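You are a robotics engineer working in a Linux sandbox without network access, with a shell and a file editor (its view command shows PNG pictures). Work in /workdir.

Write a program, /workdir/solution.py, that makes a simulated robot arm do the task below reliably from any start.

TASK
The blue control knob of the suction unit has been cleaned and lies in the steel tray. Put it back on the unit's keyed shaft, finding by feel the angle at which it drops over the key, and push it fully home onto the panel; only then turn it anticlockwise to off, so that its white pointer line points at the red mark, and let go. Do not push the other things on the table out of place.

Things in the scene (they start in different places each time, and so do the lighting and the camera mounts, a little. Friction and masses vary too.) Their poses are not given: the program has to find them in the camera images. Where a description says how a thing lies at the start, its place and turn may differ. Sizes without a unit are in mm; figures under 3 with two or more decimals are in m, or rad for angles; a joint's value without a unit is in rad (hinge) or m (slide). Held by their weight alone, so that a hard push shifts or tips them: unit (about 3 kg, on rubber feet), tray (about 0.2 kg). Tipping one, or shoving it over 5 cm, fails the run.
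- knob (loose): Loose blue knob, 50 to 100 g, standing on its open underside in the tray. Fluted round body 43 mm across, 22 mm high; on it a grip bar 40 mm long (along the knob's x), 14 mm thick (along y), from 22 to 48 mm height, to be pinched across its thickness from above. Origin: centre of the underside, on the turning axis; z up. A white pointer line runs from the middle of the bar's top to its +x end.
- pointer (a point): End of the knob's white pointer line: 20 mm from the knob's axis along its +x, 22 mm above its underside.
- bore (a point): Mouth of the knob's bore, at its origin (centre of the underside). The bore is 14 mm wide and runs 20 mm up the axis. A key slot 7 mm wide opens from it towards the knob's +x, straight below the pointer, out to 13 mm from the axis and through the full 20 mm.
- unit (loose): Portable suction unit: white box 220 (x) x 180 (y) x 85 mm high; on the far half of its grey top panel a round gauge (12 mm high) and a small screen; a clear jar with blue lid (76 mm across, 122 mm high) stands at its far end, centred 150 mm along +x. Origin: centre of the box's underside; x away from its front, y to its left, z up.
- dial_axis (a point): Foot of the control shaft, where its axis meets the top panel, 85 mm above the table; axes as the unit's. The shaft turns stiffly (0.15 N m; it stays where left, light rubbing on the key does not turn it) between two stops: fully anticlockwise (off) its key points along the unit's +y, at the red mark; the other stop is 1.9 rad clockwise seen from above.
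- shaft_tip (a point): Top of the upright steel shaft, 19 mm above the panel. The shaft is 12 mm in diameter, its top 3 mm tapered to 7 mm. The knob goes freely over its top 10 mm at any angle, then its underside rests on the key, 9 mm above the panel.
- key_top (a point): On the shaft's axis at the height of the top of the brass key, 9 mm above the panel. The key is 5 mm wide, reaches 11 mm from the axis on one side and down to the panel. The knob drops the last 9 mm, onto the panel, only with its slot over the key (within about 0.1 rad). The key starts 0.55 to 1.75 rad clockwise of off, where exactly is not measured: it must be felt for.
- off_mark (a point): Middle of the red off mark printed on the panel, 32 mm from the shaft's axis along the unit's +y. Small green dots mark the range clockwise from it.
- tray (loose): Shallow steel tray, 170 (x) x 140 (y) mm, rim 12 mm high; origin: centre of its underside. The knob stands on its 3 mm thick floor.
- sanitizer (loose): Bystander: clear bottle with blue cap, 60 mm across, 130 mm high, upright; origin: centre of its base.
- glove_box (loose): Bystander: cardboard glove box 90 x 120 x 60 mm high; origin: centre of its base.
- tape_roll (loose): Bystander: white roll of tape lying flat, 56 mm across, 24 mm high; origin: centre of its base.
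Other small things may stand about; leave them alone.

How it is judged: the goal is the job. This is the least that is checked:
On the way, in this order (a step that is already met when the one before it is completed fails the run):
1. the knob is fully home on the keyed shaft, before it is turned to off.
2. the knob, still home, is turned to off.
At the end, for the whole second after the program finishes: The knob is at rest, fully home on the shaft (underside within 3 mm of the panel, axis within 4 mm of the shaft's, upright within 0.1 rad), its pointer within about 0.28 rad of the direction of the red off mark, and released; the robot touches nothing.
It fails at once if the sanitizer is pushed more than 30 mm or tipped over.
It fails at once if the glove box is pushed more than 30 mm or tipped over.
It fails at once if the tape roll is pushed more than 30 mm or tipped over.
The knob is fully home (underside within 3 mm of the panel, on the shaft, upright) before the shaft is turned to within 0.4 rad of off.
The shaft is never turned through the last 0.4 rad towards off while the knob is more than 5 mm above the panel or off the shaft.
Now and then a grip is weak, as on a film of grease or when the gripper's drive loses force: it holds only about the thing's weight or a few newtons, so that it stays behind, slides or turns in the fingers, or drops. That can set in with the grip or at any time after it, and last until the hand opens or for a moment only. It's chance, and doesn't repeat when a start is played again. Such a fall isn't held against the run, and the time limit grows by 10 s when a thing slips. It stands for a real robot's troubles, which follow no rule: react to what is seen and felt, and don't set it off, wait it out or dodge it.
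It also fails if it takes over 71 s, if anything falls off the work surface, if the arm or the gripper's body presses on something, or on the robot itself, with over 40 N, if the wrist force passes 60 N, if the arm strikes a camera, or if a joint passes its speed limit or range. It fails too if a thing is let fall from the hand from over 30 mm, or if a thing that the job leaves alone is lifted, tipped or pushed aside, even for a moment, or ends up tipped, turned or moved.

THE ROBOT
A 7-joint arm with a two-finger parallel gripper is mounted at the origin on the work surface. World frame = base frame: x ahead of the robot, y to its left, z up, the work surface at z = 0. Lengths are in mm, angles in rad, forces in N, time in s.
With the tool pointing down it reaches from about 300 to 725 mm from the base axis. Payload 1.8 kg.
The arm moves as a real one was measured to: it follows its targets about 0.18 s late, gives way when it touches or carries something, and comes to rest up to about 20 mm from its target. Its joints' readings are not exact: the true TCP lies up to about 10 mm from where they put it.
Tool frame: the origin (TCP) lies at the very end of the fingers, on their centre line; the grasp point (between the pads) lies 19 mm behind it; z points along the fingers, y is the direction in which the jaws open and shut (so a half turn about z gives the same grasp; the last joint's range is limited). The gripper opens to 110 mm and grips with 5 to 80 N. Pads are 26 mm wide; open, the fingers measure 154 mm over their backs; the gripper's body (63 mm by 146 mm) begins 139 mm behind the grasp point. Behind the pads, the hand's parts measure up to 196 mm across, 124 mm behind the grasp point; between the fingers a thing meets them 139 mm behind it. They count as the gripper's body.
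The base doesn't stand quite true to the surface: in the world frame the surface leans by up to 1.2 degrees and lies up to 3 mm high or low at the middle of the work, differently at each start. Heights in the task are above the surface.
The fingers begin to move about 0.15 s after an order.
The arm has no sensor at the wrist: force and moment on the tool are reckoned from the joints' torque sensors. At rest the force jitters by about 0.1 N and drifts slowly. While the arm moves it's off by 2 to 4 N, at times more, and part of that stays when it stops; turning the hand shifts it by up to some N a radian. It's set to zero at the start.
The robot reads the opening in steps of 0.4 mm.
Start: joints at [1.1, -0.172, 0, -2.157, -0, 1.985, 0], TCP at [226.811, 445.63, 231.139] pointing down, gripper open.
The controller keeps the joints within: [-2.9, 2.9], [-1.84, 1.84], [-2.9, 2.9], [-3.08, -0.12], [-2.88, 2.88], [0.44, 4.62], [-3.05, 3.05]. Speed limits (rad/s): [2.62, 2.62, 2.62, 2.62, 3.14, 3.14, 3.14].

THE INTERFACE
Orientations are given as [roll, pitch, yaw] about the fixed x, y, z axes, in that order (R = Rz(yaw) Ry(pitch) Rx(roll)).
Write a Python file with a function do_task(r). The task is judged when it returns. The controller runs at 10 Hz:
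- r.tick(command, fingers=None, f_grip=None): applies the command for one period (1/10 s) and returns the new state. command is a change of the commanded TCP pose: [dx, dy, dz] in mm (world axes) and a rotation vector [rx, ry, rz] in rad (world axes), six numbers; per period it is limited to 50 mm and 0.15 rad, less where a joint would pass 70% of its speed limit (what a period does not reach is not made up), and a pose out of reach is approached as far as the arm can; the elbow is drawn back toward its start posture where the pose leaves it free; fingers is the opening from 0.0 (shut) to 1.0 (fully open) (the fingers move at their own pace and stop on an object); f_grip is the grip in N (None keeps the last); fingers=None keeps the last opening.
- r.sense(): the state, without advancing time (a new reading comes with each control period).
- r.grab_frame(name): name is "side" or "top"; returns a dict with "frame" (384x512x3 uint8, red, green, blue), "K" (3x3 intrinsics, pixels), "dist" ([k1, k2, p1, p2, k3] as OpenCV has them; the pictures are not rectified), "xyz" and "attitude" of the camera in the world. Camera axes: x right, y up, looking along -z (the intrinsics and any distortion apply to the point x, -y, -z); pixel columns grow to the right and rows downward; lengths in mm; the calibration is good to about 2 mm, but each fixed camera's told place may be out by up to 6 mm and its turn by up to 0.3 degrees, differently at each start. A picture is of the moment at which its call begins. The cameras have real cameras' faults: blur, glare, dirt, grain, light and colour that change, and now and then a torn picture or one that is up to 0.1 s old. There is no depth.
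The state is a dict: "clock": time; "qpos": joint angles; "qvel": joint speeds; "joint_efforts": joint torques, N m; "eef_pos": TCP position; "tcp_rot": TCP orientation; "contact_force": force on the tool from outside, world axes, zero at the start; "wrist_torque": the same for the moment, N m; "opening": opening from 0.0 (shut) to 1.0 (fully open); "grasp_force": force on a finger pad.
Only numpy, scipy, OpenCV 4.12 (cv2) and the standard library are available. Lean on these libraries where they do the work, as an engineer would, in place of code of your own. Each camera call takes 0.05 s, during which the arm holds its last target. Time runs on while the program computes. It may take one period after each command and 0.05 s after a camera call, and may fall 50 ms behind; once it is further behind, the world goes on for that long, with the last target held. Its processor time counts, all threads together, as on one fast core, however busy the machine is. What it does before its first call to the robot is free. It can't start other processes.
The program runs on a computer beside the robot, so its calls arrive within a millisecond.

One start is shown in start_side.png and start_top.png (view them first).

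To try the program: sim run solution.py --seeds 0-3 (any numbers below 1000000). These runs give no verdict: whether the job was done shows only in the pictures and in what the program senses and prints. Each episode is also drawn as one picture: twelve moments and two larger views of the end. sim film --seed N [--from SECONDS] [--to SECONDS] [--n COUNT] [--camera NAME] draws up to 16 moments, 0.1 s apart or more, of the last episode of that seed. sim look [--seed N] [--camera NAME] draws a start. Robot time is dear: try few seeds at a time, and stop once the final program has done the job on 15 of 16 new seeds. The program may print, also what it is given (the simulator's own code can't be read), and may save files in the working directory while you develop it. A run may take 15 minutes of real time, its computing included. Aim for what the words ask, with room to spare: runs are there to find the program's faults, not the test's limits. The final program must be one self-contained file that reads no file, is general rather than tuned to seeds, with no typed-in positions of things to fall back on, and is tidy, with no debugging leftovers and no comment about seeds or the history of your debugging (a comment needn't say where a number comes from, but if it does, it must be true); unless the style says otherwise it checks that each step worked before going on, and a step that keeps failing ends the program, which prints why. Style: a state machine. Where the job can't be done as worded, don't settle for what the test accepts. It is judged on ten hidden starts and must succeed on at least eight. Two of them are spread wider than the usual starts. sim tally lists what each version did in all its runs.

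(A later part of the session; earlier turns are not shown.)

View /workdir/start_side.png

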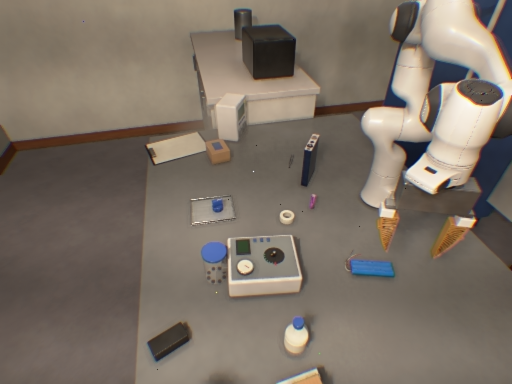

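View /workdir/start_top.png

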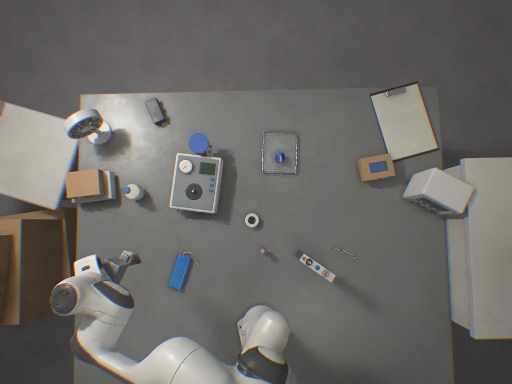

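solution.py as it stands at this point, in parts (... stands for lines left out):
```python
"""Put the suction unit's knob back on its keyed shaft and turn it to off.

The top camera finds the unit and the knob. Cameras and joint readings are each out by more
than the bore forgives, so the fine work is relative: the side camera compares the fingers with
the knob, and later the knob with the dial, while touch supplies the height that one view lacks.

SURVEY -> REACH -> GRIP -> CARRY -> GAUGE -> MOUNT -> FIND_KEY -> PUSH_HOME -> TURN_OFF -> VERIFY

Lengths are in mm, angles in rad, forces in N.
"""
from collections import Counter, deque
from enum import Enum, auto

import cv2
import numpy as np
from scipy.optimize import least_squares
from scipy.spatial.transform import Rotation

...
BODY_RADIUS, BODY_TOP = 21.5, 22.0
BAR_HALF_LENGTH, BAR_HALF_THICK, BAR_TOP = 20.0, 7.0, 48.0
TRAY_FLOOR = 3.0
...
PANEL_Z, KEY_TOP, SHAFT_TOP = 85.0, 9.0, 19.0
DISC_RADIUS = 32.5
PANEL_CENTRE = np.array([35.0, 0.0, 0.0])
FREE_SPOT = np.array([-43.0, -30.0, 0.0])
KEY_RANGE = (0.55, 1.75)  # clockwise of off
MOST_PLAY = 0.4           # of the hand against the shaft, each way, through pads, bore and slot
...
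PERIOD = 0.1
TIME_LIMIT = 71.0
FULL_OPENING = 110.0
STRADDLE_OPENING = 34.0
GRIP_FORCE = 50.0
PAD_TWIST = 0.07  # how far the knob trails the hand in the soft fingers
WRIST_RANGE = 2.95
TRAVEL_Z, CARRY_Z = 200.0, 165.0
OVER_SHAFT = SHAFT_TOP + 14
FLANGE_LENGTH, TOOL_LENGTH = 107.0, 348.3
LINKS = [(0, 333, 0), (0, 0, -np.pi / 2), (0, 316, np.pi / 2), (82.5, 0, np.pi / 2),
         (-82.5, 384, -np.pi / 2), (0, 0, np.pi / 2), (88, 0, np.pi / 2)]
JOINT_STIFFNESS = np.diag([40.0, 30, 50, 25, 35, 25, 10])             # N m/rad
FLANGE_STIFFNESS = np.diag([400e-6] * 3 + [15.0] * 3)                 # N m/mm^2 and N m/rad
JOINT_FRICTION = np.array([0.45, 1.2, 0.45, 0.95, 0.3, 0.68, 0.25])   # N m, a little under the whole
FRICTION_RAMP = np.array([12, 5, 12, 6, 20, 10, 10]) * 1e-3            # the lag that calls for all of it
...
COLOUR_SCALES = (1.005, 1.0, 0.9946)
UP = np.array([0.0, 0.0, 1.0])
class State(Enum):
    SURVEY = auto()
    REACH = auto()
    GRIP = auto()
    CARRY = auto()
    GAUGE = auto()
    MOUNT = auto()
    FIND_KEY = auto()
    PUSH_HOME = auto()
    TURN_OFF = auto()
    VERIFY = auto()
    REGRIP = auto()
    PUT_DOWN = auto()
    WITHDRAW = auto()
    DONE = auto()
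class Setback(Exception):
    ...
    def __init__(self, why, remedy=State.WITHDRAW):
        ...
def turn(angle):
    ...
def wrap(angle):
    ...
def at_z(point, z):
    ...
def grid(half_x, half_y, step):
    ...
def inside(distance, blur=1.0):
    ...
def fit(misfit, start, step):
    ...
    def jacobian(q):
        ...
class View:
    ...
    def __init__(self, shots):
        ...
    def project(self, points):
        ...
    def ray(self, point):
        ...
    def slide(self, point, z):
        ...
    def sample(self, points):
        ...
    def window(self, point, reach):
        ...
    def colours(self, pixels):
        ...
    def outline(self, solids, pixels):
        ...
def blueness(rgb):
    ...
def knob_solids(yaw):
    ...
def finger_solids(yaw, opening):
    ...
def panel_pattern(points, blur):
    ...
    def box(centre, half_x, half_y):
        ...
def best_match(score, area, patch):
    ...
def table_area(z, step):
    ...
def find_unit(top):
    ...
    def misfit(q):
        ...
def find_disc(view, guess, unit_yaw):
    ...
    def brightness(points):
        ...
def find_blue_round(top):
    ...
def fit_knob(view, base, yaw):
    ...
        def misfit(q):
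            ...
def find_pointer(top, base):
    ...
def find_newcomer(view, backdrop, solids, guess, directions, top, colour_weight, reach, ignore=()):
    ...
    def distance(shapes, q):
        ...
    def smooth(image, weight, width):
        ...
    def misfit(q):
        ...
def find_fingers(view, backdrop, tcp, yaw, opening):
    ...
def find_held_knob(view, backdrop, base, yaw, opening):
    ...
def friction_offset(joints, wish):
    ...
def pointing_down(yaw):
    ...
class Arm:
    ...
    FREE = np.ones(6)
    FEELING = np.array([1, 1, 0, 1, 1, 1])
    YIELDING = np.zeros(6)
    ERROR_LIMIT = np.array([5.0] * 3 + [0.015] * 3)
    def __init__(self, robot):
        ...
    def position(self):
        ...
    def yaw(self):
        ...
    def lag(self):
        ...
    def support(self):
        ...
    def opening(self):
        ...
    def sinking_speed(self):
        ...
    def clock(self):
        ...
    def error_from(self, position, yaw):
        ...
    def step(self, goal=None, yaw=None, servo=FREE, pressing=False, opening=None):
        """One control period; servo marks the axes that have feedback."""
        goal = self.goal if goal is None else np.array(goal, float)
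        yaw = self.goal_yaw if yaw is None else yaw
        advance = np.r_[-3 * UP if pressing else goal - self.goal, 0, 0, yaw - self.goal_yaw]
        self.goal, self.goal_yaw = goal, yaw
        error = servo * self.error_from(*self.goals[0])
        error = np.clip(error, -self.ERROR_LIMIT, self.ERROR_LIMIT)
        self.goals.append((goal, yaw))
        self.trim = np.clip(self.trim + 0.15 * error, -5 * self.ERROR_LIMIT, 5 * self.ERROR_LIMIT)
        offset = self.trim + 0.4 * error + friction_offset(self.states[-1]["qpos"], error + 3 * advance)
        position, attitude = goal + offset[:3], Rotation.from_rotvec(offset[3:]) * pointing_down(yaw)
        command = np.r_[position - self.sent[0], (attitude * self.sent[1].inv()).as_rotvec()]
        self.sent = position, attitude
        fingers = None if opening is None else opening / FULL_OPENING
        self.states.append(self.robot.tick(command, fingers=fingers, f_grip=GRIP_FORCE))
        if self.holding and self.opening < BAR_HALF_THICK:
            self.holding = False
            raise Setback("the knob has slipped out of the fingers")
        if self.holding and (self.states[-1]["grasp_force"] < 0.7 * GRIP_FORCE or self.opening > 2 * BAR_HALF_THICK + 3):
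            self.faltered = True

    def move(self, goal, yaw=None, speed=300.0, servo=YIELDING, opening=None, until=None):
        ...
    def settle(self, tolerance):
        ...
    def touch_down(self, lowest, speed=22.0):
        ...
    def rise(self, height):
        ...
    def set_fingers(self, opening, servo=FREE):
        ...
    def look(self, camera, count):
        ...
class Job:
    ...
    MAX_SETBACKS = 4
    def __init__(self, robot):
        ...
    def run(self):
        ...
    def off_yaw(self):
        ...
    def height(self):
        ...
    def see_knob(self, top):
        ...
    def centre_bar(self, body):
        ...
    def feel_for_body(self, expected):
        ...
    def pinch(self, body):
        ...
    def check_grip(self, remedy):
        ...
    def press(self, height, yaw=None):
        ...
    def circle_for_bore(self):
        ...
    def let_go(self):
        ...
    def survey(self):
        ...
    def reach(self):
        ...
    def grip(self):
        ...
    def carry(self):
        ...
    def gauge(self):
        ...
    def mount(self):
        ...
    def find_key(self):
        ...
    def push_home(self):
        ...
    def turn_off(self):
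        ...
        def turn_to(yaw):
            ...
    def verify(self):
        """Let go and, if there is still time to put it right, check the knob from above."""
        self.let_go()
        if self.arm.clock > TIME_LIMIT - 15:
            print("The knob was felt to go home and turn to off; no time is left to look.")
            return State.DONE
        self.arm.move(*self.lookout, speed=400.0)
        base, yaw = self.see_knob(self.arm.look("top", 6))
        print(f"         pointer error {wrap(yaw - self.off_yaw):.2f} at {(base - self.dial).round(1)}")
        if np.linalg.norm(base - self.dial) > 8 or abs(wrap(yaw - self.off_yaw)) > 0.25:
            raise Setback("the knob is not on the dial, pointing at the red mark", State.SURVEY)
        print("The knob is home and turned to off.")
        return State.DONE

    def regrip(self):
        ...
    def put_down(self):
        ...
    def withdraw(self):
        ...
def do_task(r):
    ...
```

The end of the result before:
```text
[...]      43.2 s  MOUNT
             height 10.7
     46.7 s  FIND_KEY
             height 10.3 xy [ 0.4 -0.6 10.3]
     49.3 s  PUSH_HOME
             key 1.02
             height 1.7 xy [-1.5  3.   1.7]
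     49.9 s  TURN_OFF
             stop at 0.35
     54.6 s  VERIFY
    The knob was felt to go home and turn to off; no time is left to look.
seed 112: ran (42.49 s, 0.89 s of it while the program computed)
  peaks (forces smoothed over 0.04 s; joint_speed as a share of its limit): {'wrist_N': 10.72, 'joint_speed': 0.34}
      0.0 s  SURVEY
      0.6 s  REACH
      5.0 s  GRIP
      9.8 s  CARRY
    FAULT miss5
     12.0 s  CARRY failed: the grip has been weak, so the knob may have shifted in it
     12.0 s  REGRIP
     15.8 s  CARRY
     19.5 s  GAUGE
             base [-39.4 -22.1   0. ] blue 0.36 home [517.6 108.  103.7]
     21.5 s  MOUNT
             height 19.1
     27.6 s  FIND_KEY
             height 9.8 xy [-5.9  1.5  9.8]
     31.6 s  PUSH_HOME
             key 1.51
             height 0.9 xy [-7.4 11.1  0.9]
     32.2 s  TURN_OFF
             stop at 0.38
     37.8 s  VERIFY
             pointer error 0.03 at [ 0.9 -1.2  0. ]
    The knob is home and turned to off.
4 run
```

```bash
cd /workdir && cp solution.py prev16.py && python3 - <<'E'
import re
exec(open('ed.py').read())
s=re.sub(r'^ *print\(f"         .*\n','',s,flags=re.M)
rep('''        if self.holding and (self.states[-1]["grasp_force"] < 0.7 * GRIP_FORCE or self.opening > 2 * BAR_HALF_THICK + 3):
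            self.faltered = True
''','''        weak = self.states[-1]["grasp_force"] < 0.7 * GRIP_FORCE
        if self.holding and (weak or self.opening > 2 * BAR_HALF_THICK + 3):
            self.faltered = True
''')
rep('''        if np.linalg.norm(base - self.dial) > 8 or abs(wrap(yaw - self.off_yaw)) > 0.25:
            raise Setback("the knob is not on the dial, pointing at the red mark", State.SURVEY)
        print("The knob is home and turned to off.")
''','''        miss = wrap(yaw - self.off_yaw)
        if np.linalg.norm(base - self.dial) > 8 or abs(miss) > 0.25:
            raise Setback("the knob is not on the dial, pointing at the red mark", State.SURVEY)
        print(f"The knob is home and turned to off; its pointer is seen {miss:+.2f} rad from the red mark.")
''')
rep('''SURVEY -> REACH -> GRIP -> CARRY -> GAUGE -> MOUNT -> FIND_KEY -> PUSH_HOME -> TURN_OFF -> VERIFY

''','''SURVEY -> REACH -> GRIP -> CARRY -> GAUGE -> MOUNT -> FIND_KEY -> PUSH_HOME -> TURN_OFF -> VERIFY

A state that fails names its remedy, mostly REGRIP, PUT_DOWN or WITHDRAW; one that keeps failing
ends the program. A knob that lies on its side is not set upright again.

''')
done()
E
grep -n "print(" solution.py; awk 'length>120{print FILENAME": "FNR": "length}' solution.py
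python3 - <<'E'
import ast,re
src=open('/workdir/solution.py').read(); t=ast.parse(src)
names=set()
for n in ast.walk(t):
    if isinstance(n,(ast.FunctionDef,ast.ClassDef)): names.add(n.name)
    if isinstance(n,ast.Name) and isinstance(n.ctx,ast.Store): names.add(n.id)
    if isinstance(n,ast.Attribute) and isinstance(n.ctx,ast.Store): names.add(n.attr)
    if isinstance(n,ast.arg): names.add(n.arg)
print([n for n in sorted(names) if len(re.findall(r'\b'+n+r'\b',src))<2])
E
sed -n '528,830p' solution.py; sim tally | tail -3
```

```text
555:            print(f"{self.arm.clock:5.1f} s  {state.name}")
559:                print(f"{self.arm.clock:5.1f} s  {state.name} failed: {setback}")
562:                    print(f"Giving up: {state.name} keeps failing ({setback}).")
788:            print("The knob was felt to go home and turn to off; no time is left to look.")
795:        print(f"The knob is home and turned to off; its pointer is seen {miss:+.2f} rad from the red mark.")
['carry', 'do_task', 'find_key', 'mount', 'push_home', 'put_down', 'regrip', 'survey', 'turn_off', 'verify', 'withdraw']
        self.states.append(self.robot.sense())
        return View(shots)


# ---------------------------------------------------------------- the job

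class Job:
    """One method for each state; each returns the next state or raises a Setback."""

    MAX_SETBACKS = 4

    def __init__(self, robot):
        self.arm = Arm(robot)
        self.lookout = self.arm.goal.copy(), self.arm.goal_yaw
        self.backdrop = None               # the latest side view without the arm in it
        self.bare_panel = None             # the first one, with no knob on the unit either
        self.dial = self.unit_yaw = None   # as the top camera sees them
        self.knob = self.knob_yaw = None
        self.side_dial = None              # as the side camera sees them
        self.side_knob = None
        self.side_error = np.zeros(3)      # the side camera's coordinates less the arm's
        self.spot = None                   # the TCP with the knob standing on the panel's free spot
        self.home = None                   # the TCP with the knob fully home

    def run(self):
        state, setbacks = State.SURVEY, Counter()
        while state is not State.DONE:
            print(f"{self.arm.clock:5.1f} s  {state.name}")
            try:
                state = getattr(self, state.name.lower())()
            except Setback as setback:
                print(f"{self.arm.clock:5.1f} s  {state.name} failed: {setback}")
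                setbacks[state] += 1
                if setbacks[state] >= self.MAX_SETBACKS:
                    print(f"Giving up: {state.name} keeps failing ({setback}).")
                    self.let_go()
                    return
                state = setback.remedy

    @property
    def off_yaw(self):
        return self.unit_yaw + np.pi / 2

    @property
    def height(self):
        """Of the held knob's underside above the panel."""
        return self.arm.position[2] - self.home[2]

    def see_knob(self, top):
        """Where the knob stands and which way it points."""
        spot = find_blue_round(top)
        on_panel = (top.slide(spot, PANEL_Z + BODY_TOP) - self.dial) @ turn(self.unit_yaw) - PANEL_CENTRE
        level = PANEL_Z if (abs(on_panel[:2]) < [110, 90]).all() else TRAY_FLOOR
        base = at_z(top.slide(spot, level + BODY_TOP), level)
        base, quality = fit_knob(top, base, find_pointer(top, base)[0])
        yaw, contrast = find_pointer(top, base)
        if quality < 0.7 or contrast < 8:
            raise Setback("the knob is not seen standing upright")
        return base, yaw

    def centre_bar(self, body):
        """Ease the bar to the middle of the hand by closing on it slowly from wide open."""
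        arm = self.arm
        arm.set_fingers(2 * STRADDLE_OPENING)
        arm.move(body + 12 * UP, speed=40.0, servo=arm.FREE)
        for opening in np.arange(2 * STRADDLE_OPENING, 2 * BAR_HALF_THICK + 3, -5):
            arm.step(opening=opening)
        arm.set_fingers(arm.opening)
        arm.set_fingers(STRADDLE_OPENING)

    def feel_for_body(self, expected):
        """The height at which the open fingers meet the knob; they end up clear of it."""
        touched = self.arm.touch_down(expected - 20, speed=28.0)
        self.arm.rise(touched + 10)
        return touched

    def pinch(self, body):
        """Close on the bar just above the knob's body, and say how to go on with it."""
        arm = self.arm
        arm.move(body + 10 * UP, speed=40.0, servo=arm.FREE)
        arm.move(body + 1.5 * UP, speed=18.0, servo=arm.FREE)
        arm.set_fingers(0, arm.YIELDING)
        if abs(arm.opening - 2 * BAR_HALF_THICK) > 5:
            raise Setback(f"the fingers closed to {arm.opening:.0f} mm, which is not the bar")
        arm.holding, arm.faltered = True, False
        on_shaft = self.home is not None and np.linalg.norm((arm.position - self.home)[:2]) < 18
        if on_shaft and self.height < KEY_TOP / 2:
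            self.home = arm.position
            return State.PUSH_HOME
        return State.CARRY

    def check_grip(self, remedy):
        if self.arm.faltered:
            raise Setback("the grip has been weak, so the knob may have shifted in it", remedy)

    def press(self, height, yaw=None):
        """One period of pressing the knob towards a height while giving way sideways to the shaft."""
        arm = self.arm
        goal = arm.goal + 0.2 * (arm.position - arm.goal)
        arm.step(at_z(goal, self.home[2] + height), yaw, arm.YIELDING, pressing=True)

    def circle_for_bore(self):
        """Slide the knob lightly over the shaft's tip in widening circles until it drops."""
        arm = self.arm
        landed, angle = self.height, 0.0
        while self.height > landed - 2.5:
            radius = 2.0 + 0.6 * angle
            if radius > 11 or np.linalg.norm((arm.goal - arm.position)[:2]) > 12:
                raise Setback("the bore does not go over the shaft", State.PUT_DOWN)
            arm.step(self.home + turn(angle) @ [0, radius, landed - 4], servo=arm.FEELING, pressing=True)
            angle += 1.4 / radius
        arm.step(arm.position - 4 * UP, servo=arm.YIELDING, pressing=True)

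    def let_go(self):
        arm = self.arm
        arm.holding = False
        arm.move(at_z(arm.goal, arm.position[2] + 1))
        arm.set_fingers(STRADDLE_OPENING + 6, arm.YIELDING)
        arm.move(at_z(arm.goal, max(arm.goal[2], TRAVEL_Z)), speed=200.0)

    def survey(self):
        """Find the dial, once, and the knob."""
        top, self.backdrop = self.arm.look("top", 6), self.arm.look("side", 6)
        if self.side_dial is None:
            dial, self.unit_yaw = find_unit(top)
            self.dial = find_disc(top, dial, self.unit_yaw)
            self.side_dial = find_disc(self.backdrop, self.dial, self.unit_yaw)
            self.bare_panel = self.backdrop
        self.knob, self.knob_yaw = self.see_knob(top)
        guess = self.knob + self.side_dial - self.dial
        seen, quality = fit_knob(self.backdrop, guess, self.knob_yaw)
        self.side_knob = seen if quality > 0.6 and np.linalg.norm(seen - guess) < 25 else guess
        return State.REACH

    def reach(self):
        """Hover over the knob and see how far the fingers are from where the arm has them."""
        arm = self.arm
        bearing = np.arctan2(self.knob[1], self.knob[0])
        yaw = bearing + np.clip(wrap(self.knob_yaw - bearing), -WRIST_RANGE, WRIST_RANGE)
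        arm.move(at_z(self.knob, TRAVEL_Z), yaw, speed=350.0, opening=STRADDLE_OPENING)
        arm.move(self.knob + 100 * UP, speed=200.0)
        arm.settle(3.0)
        view = arm.look("side", 4)
        seen, clarity = find_fingers(view, self.backdrop, arm.position, arm.yaw, arm.opening)
        if clarity < 0.15 or np.linalg.norm(seen - arm.position) > 30:
            raise Setback("the fingers are not to be seen")
        self.side_error = seen - arm.position
        return State.GRIP

    def grip(self):
        """Feel for the knob's body with a fingertip either side of the bar, then pinch the bar."""
        arm = self.arm
        body = self.backdrop.slide(self.side_knob + BODY_TOP * UP - self.side_error, self.knob[2] + BODY_TOP)
        arm.move(body + 44 * UP, speed=100.0)
        arm.settle(3.0)
        touched = self.feel_for_body(body[2])
        if touched > body[2] + 17:
            body = self.backdrop.slide(body, touched - (BAR_TOP - BODY_TOP))
            self.centre_bar(body)
            touched = self.feel_for_body(body[2])
        return self.pinch(self.backdrop.slide(body, touched))

    def carry(self):
        """Bring the knob over the panel's free spot, turned to where the search for the key begins."""
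        arm = self.arm
        spot = self.backdrop.slide(self.side_dial - self.side_error, PANEL_Z) + turn(self.unit_yaw) @ FREE_SPOT
        start = arm.goal
        level = CARRY_Z if start[2] < PANEL_Z else start[2] + OVER_SHAFT
        arm.move(at_z(start, level), speed=180.0, until=lambda: arm.faltered)
        if arm.faltered:
            arm.move(at_z(start, min(arm.goal[2], start[2] + 20)), speed=180.0)
            arm.touch_down(start[2] - 10, speed=35.0)
            self.check_grip(State.REGRIP)
        arm.move(at_z(spot, level), self.off_yaw - KEY_RANGE[0] + 0.2, speed=250.0)
        arm.move(spot + (BODY_TOP + 24) * UP, speed=100.0)
        arm.settle(3.0)
        return State.GAUGE

    def gauge(self):
        """Stand the knob on the panel, and see in that plane how far it is from the dial."""
        arm = self.arm
        level = arm.touch_down(0.0)
        if level < PANEL_Z:
            raise Setback("the knob has come down beside the unit")
        self.check_grip(State.REGRIP)
        view = arm.look("side", 6)
        guess = view.slide(arm.position + self.side_error - BODY_TOP * UP, PANEL_Z)
        base, blue = find_held_knob(view, self.bare_panel, guess, arm.yaw, arm.opening)
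        if blue < 0.02:
            raise Setback("the knob is not seen standing on the panel")
        self.spot = at_z(arm.position, level)
        self.home = self.spot + self.side_dial - base
        return State.MOUNT

    def mount(self):
        """Lower the bore over the shaft; if the knob lands on the tip, circle outwards until it drops."""
        arm = self.arm
        above = self.home + OVER_SHAFT * UP
        arm.rise(above[2])
        arm.move(above, speed=100.0)
        arm.settle(2.0)
        while arm.goal[2] > self.home[2] + KEY_TOP + 2:
            arm.step(arm.goal - 1.8 * UP, servo=arm.FEELING if self.height > SHAFT_TOP + 1 else arm.YIELDING)
        for _ in range(2):
            arm.step(servo=arm.YIELDING, pressing=True)
        self.check_grip(State.PUT_DOWN)
        if self.height > SHAFT_TOP - 4:
            self.circle_for_bore()
        return State.FIND_KEY

    def find_key(self):
        """Rub the knob clockwise over the key, away from off, until its slot drops over it."""
        arm = self.arm
        for _ in range(4):
            self.press(0)
        dropped = np.clip(self.height, KEY_TOP - 1, KEY_TOP + 1.5) - 3
        for yaw in np.arange(arm.goal_yaw, self.off_yaw - KEY_RANGE[1] - 0.25, -0.035):
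            self.press(0, yaw)
            if self.height < dropped:
                return State.PUSH_HOME
        raise Setback("the knob does not drop over the key", State.PUT_DOWN)

    def push_home(self):
        """Press the knob onto the panel, rocking it within the slot's play so that it cannot bind."""
        arm = self.arm
        slot = arm.yaw
        for count in range(25):
            self.press(-14, slot + 0.04 * np.sin(count * np.pi / 3))
            if count >= 5 and abs(self.height) < 3.5 and arm.sinking_speed < 4:
                self.home = arm.position
                return State.TURN_OFF
        raise Setback(f"the knob stays {self.height:.0f} mm from the panel", State.PUT_DOWN)

    def turn_off(self):
        """Turn the shaft until its stop is felt, then take the slot's play back to the mark."""
        arm = self.arm

        def turn_to(yaw):
            self.press(-5, yaw)
            self.check_grip(State.REGRIP)
            if self.height > 2:
                raise Setback("the knob has risen off the panel", State.PUSH_HOME)
            if arm.lag > 0.19:
                raise Setback("the knob jams short of off", State.REGRIP)

        for yaw in [*np.arange(arm.goal_yaw, self.off_yaw, 0.06), *self.off_yaw + np.arange(0, 0.11, 0.02)]:
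            turn_to(yaw)
        least_lag = np.inf
        while arm.lag < least_lag + 0.004 and arm.yaw < self.off_yaw + MOST_PLAY:
            least_lag = min(least_lag, arm.lag)
            turn_to(arm.goal_yaw + 0.02)
        mark = self.off_yaw - PAD_TWIST
        for yaw in [*np.linspace(arm.yaw, mark, 5), mark, mark]:
            self.press(-2, yaw)
        return State.VERIFY

    def verify(self):
        """Let go and, if there is still time to put it right, check the knob from above."""
        self.let_go()
        if self.arm.clock > TIME_LIMIT - 15:
            print("The knob was felt to go home and turn to off; no time is left to look.")
            return State.DONE
        self.arm.move(*self.lookout, speed=400.0)
        base, yaw = self.see_knob(self.arm.look("top", 6))
        miss = wrap(yaw - self.off_yaw)
        if np.linalg.norm(base - self.dial) > 8 or abs(miss) > 0.25:
            raise Setback("the knob is not on the dial, pointing at the red mark", State.SURVEY)
        print(f"The knob is home and turned to off; its pointer is seen {miss:+.2f} rad from the red mark.")
        return State.DONE

    def regrip(self):
        """Take a fresh hold of the knob where it stands."""
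        arm = self.arm
        arm.holding = False
        arm.move(arm.position + UP, arm.yaw)
        arm.set_fingers(STRADDLE_OPENING, arm.YIELDING)
        held = arm.goal
        arm.rise(held[2] + 8)
        return self.pinch(at_z(held, self.feel_for_body(held[2] - 5)))

    def put_down(self):
        """Take the knob off the shaft and stand it on the panel, to start afresh from there."""
        arm = self.arm
        above = self.spot + OVER_SHAFT * UP
        arm.rise(above[2])
        arm.move(above, speed=100.0)
        arm.touch_down(0.0, speed=35.0)
        return State.REGRIP if arm.faltered else State.WITHDRAW

    def withdraw(self):
        """Let go and take the arm out of the cameras' way."""
        self.let_go()
        self.arm.move(*self.lookout, speed=400.0)
        return State.SURVEY


def do_task(r):
    Job(r).run()
version 15, dev.py: 8 runs, on seeds 102-103,109-110,112-115; peak wrist force 14 N, highest fall 112 mm, largest shift of a thing to be left alone 6 mm
version 16, dev.py: 4 runs, on seeds 102-103,110,112; peak wrist force 14 N, highest fall 0 mm, largest shift of a thing to be left alone 0 mm
The program as it stands hasn't run.
```

```bash
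cd /workdir && ls data | head -5; python3 - <<'E'
import pickle,cv2,numpy as np
d=pickle.load(open('data/s100.pkl','rb')); print(type(d), (d.keys() if isinstance(d,dict) else [type(x) for x in d]))
E
sim film --seed 115 --from 9 --to 12 --n 8 --camera top | tail -1
```

```text
e1_500.pkl
e1_692.pkl
e2_500.pkl
run0.pkl
run1.pkl
<class 'tuple'> [<class 'dict'>, <class 'dict'>]
picture: /workdir/pics/part_1_115.png
```

```bash
cd /workdir && python3 - <<'E'
import pickle,cv2,numpy as np
ims=[]
for n in range(116,140):
    d=pickle.load(open(f'data/s{n}.pkl','rb')) if __import__('os').path.exists(f'data/s{n}.pkl') else None
    if d is None: continue
    x=d[0] if 'top' in d[0] else d[1]
    t=x['top']; t=t[0] if isinstance(t,list) else t
    ims.append(cv2.resize(t['frame'][:,:,::-1],(384,288)))
ims=ims[:20]
cv2.imwrite('z.png',np.vstack([np.hstack(ims[i:i+5]) for i in range(0,20,5)]))
E
```

View /workdir/z.png

View /workdir/pics/part_1_115.png

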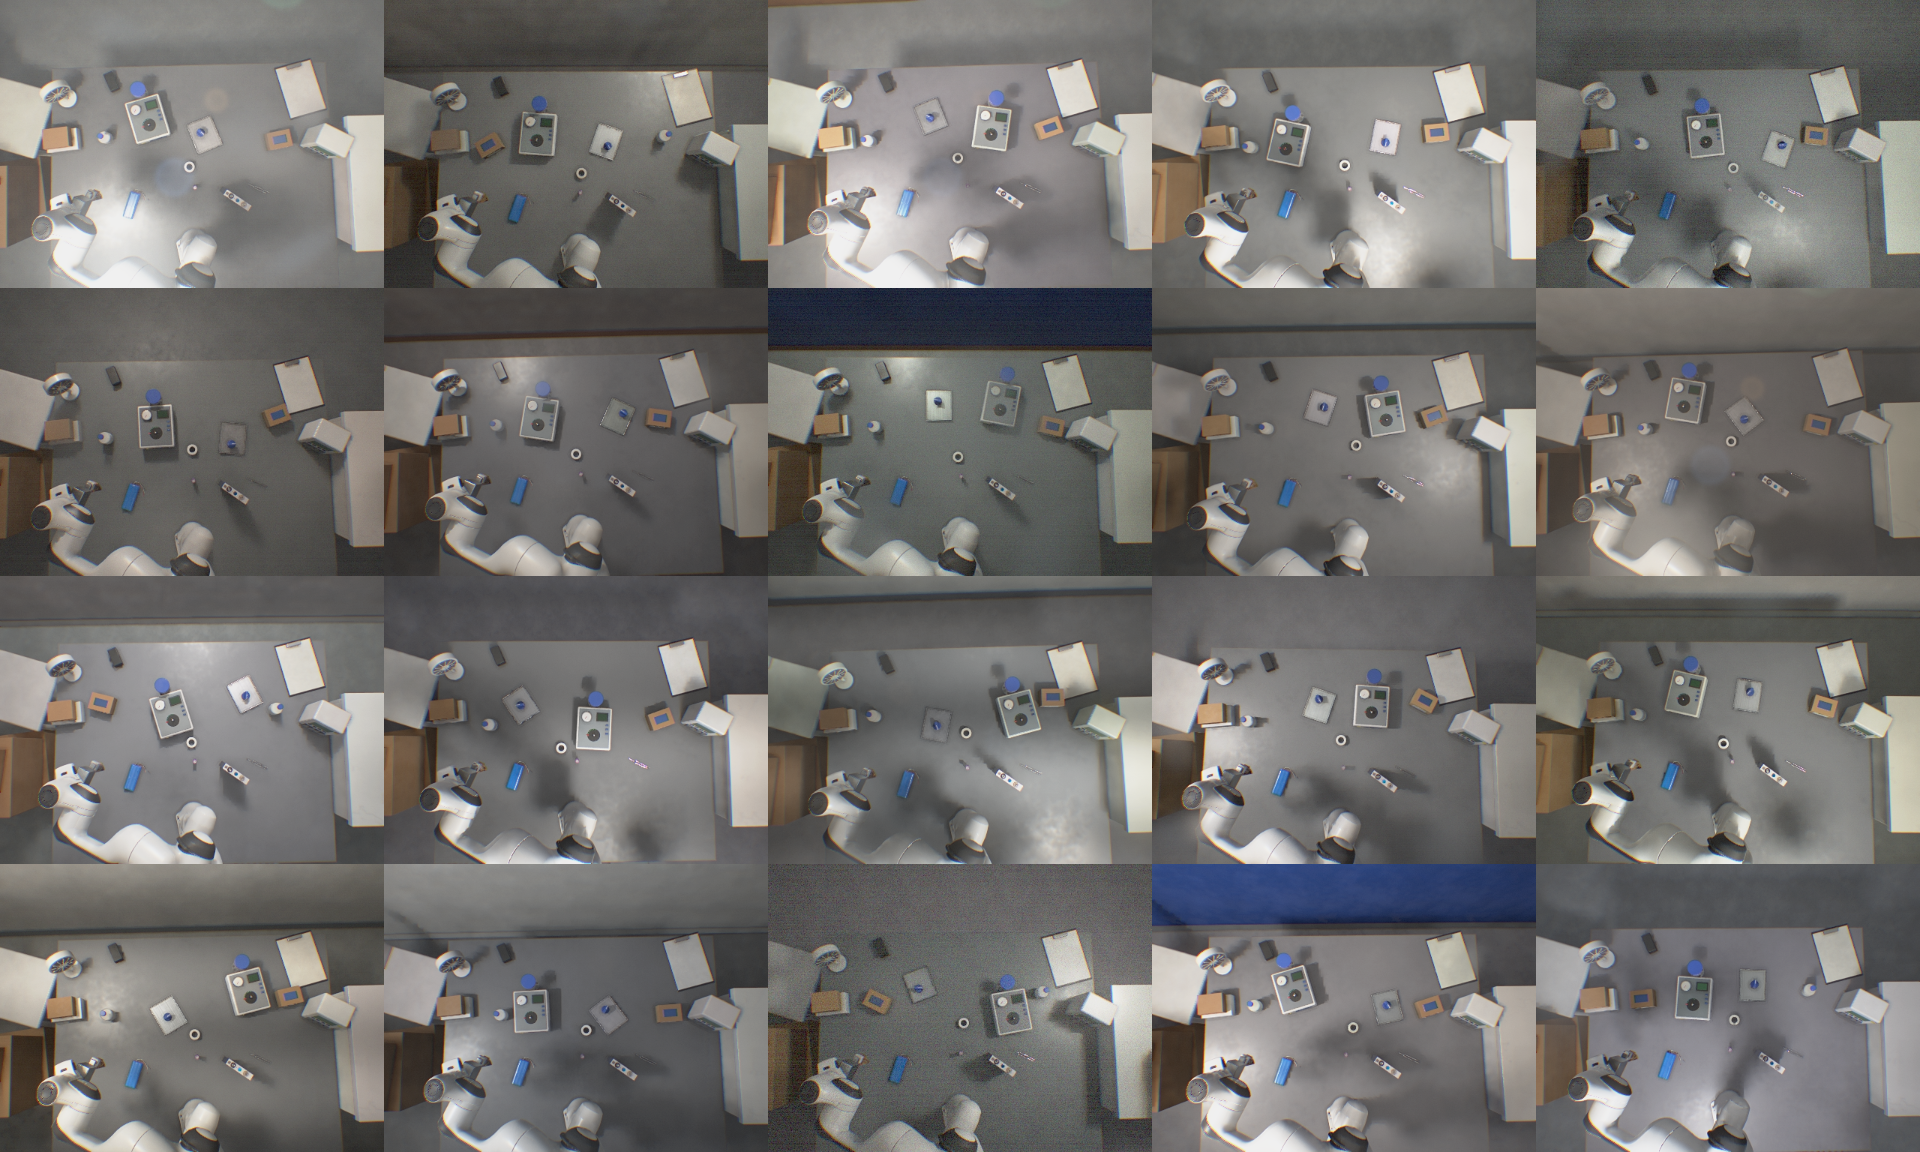

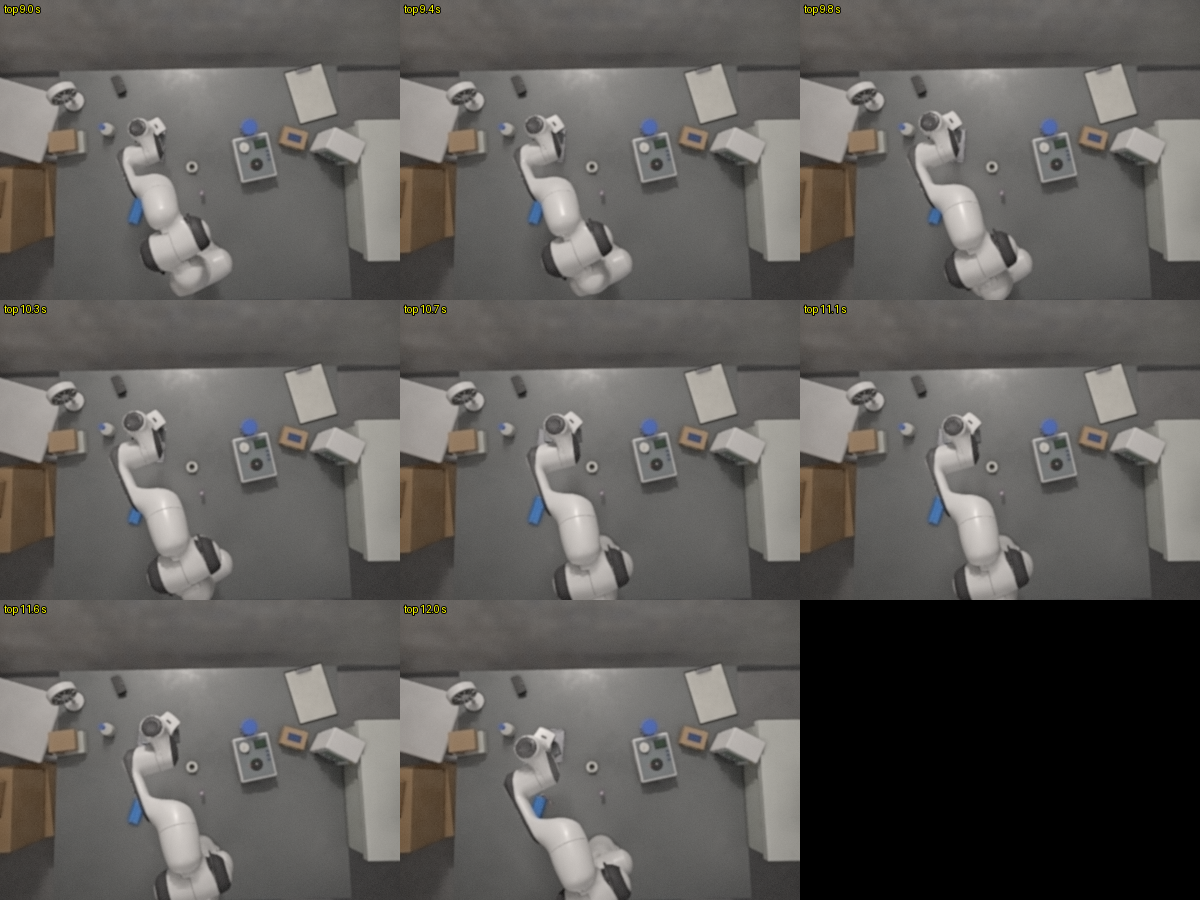

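```bash
cd /workdir && sim run solution.py --seeds 200-207 > f1.txt; grep -v -E "s  (SURVEY|REACH|GRIP|CARRY|GAUGE|MOUNT|FIND_KEY|PUSH_HOME|TURN_OFF|VERIFY)$|printed:" f1.txt
```

```text
seed 200: ran (33.07 s, 0.68 s of it while the program computed)
  peaks (forces smoothed over 0.04 s; joint_speed as a share of its limit): {'wrist_N': 12.67, 'joint_speed': 0.33}
    The knob is home and turned to off; its pointer is seen +0.12 rad from the red mark.
seed 201: ran (29.31 s, 0.61 s of it while the program computed)
  peaks (forces smoothed over 0.04 s; joint_speed as a share of its limit): {'wrist_N': 12.34, 'joint_speed': 0.35}
    The knob is home and turned to off; its pointer is seen +0.05 rad from the red mark.
seed 202: ran (30.8 s, 1.4 s of it while the program computed)
  peaks (forces smoothed over 0.04 s; joint_speed as a share of its limit): {'wrist_N': 11.86, 'joint_speed': 0.38}
    The knob is home and turned to off; its pointer is seen -0.03 rad from the red mark.
seed 203: ran (33.26 s, 0.76 s of it while the program computed)
  peaks (forces smoothed over 0.04 s; joint_speed as a share of its limit): {'wrist_N': 10.39, 'joint_speed': 0.37}
    The knob is home and turned to off; its pointer is seen +0.12 rad from the red mark.
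seed 204: ran (30.87 s, 0.97 s of it while the program computed)
  peaks (forces smoothed over 0.04 s; joint_speed as a share of its limit): {'wrist_N': 9.93, 'joint_speed': 0.38}
    The knob is home and turned to off; its pointer is seen +0.14 rad from the red mark.
seed 205: ran (42.33 s, 1.13 s of it while the program computed)
  peaks (forces smoothed over 0.04 s; joint_speed as a share of its limit): {'wrist_N': 9.85, 'joint_speed': 0.32}
     12.2 s  CARRY failed: the grip has been weak, so the knob may have shifted in it
     12.2 s  REGRIP
    The knob is home and turned to off; its pointer is seen +0.11 rad from the red mark.
seed 206: ran (30.57 s, 0.97 s of it while the program computed)
  peaks (forces smoothed over 0.04 s; joint_speed as a share of its limit): {'wrist_N': 10.7, 'joint_speed': 0.41}
    The knob is home and turned to off; its pointer is seen -0.07 rad from the red mark.
seed 207: ran (46.21 s, 1.21 s of it while the program computed)
  peaks (forces smoothed over 0.04 s; joint_speed as a share of its limit): {'wrist_N': 10.1, 'joint_speed': 0.32}
     16.9 s  GAUGE failed: the knob is not seen standing on the panel
     16.9 s  WITHDRAW
    The knob is home and turned to off; its pointer is seen +0.01 rad from the red mark.
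seed 200 drawn, picture: /workdir/pics/film_128_200.png
seed 201 drawn, picture: /workdir/pics/film_128_201.png
seed 202 drawn, picture: /workdir/pics/film_128_202.png
seed 203 drawn, picture: /workdir/pics/film_128_203.png
seed 204 drawn, picture: /workdir/pics/film_128_204.png
seed 205 drawn, picture: /workdir/pics/film_128_205.png
seed 206 drawn, picture: /workdir/pics/film_128_206.png
seed 207 drawn, picture: /workdir/pics/film_128_207.png
8 run
```

View /workdir/pics/film_128_207.png

View /workdir/pics/film_128_204.png

```bash
cd /workdir && sim tally | tail -2; sim film --seed 207 --from 15.5 --to 17.5 --n 4 --camera side | tail -1
```

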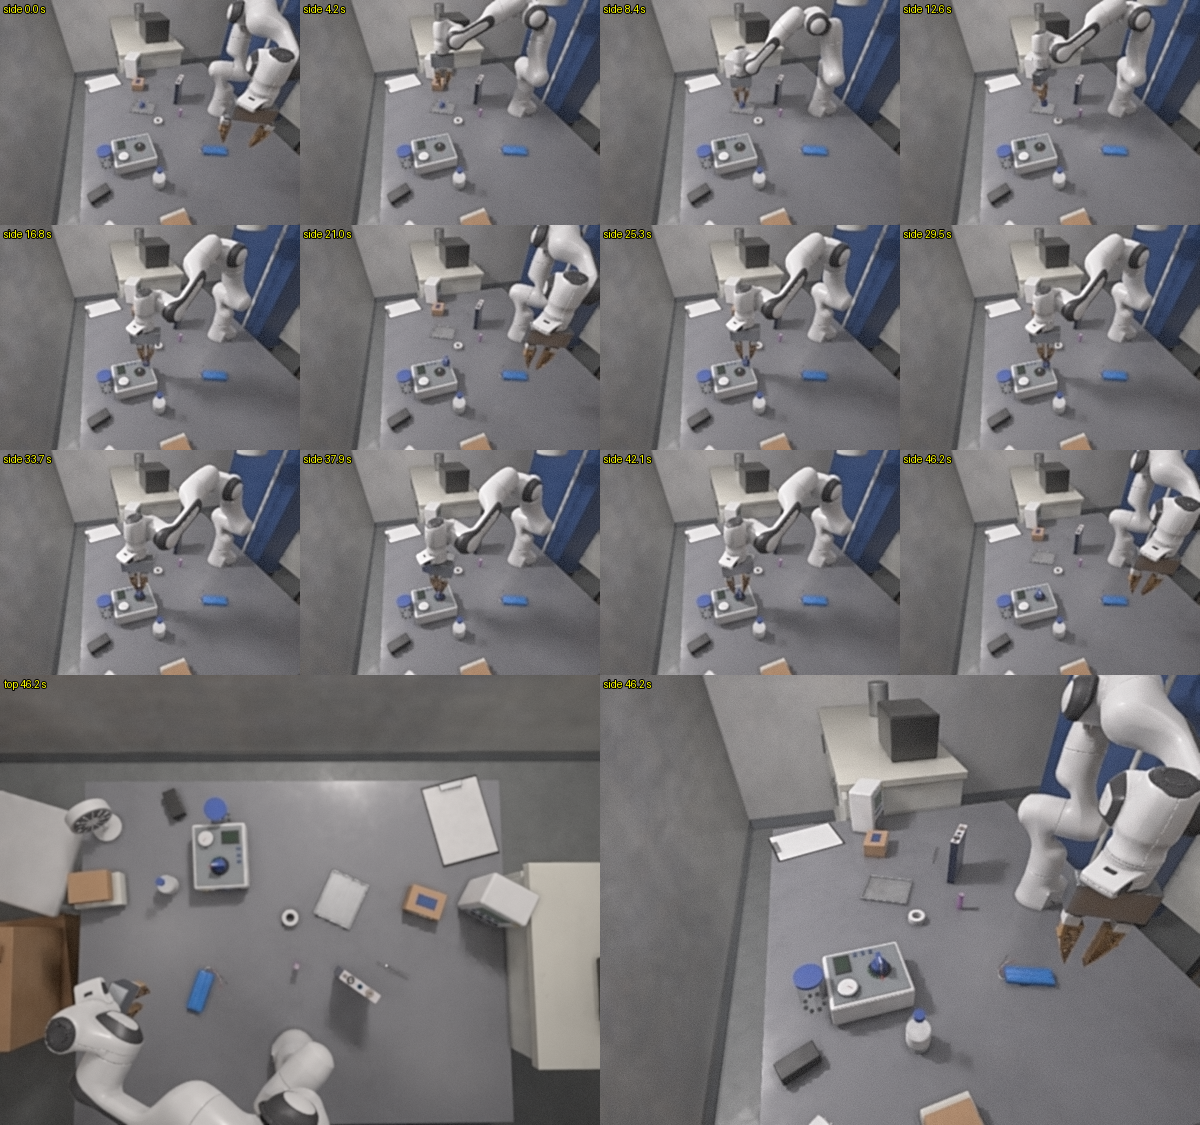

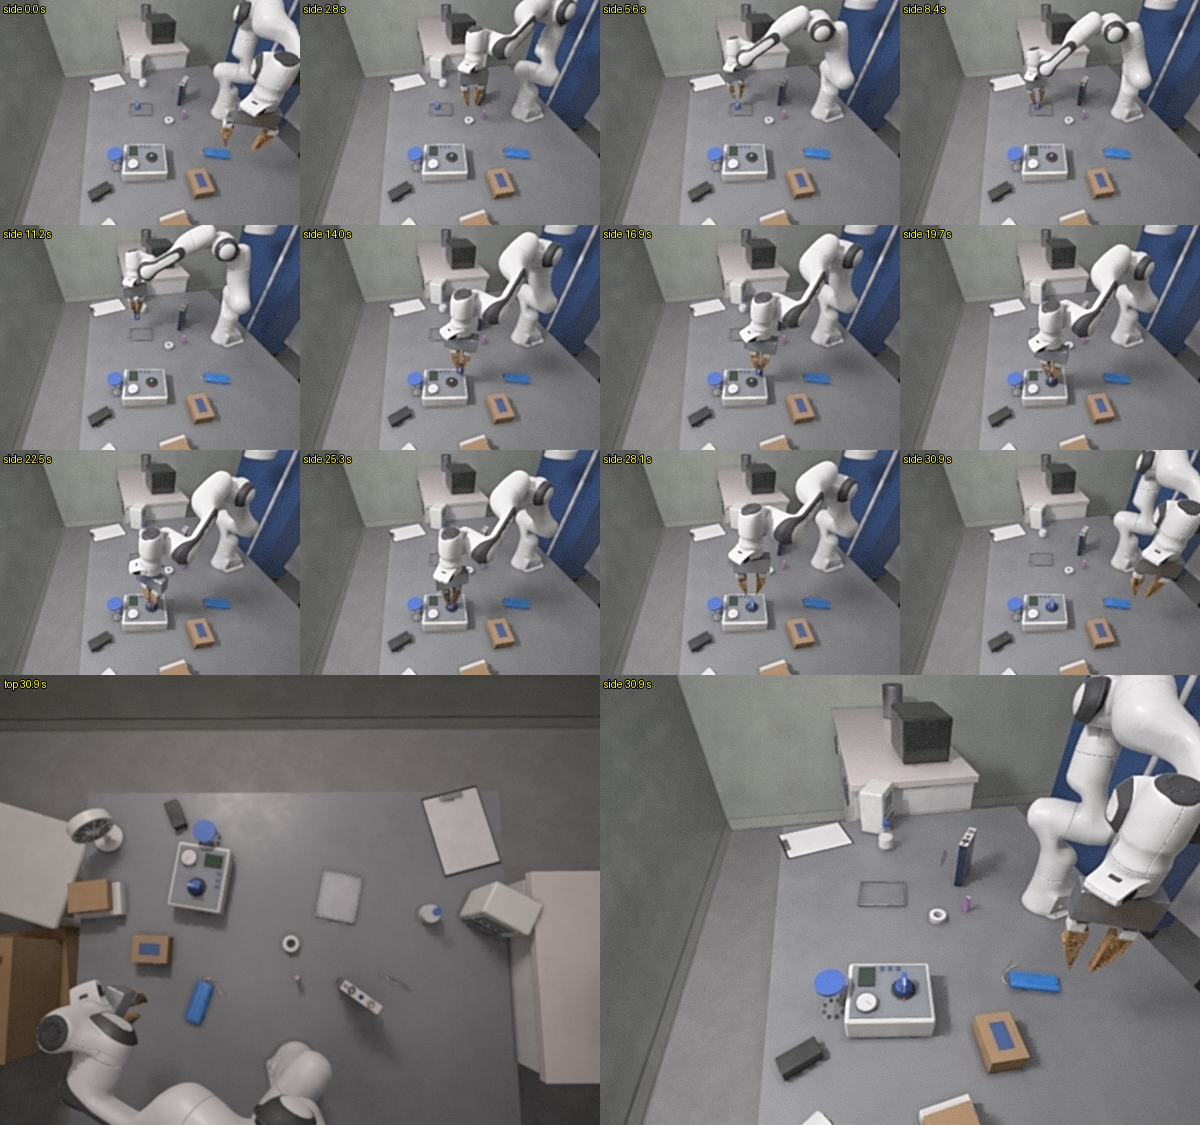

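```text
version 16, dev.py: 4 runs, on seeds 102-103,110,112; peak wrist force 14 N, highest fall 0 mm, largest shift of a thing to be left alone 0 mm
version 17, solution.py as it stands: 8 runs, on seeds 200-207; peak wrist force 13 N, highest fall 0 mm, largest shift of a thing to be left alone 0 mm
picture: /workdir/pics/part_2_207.png
```

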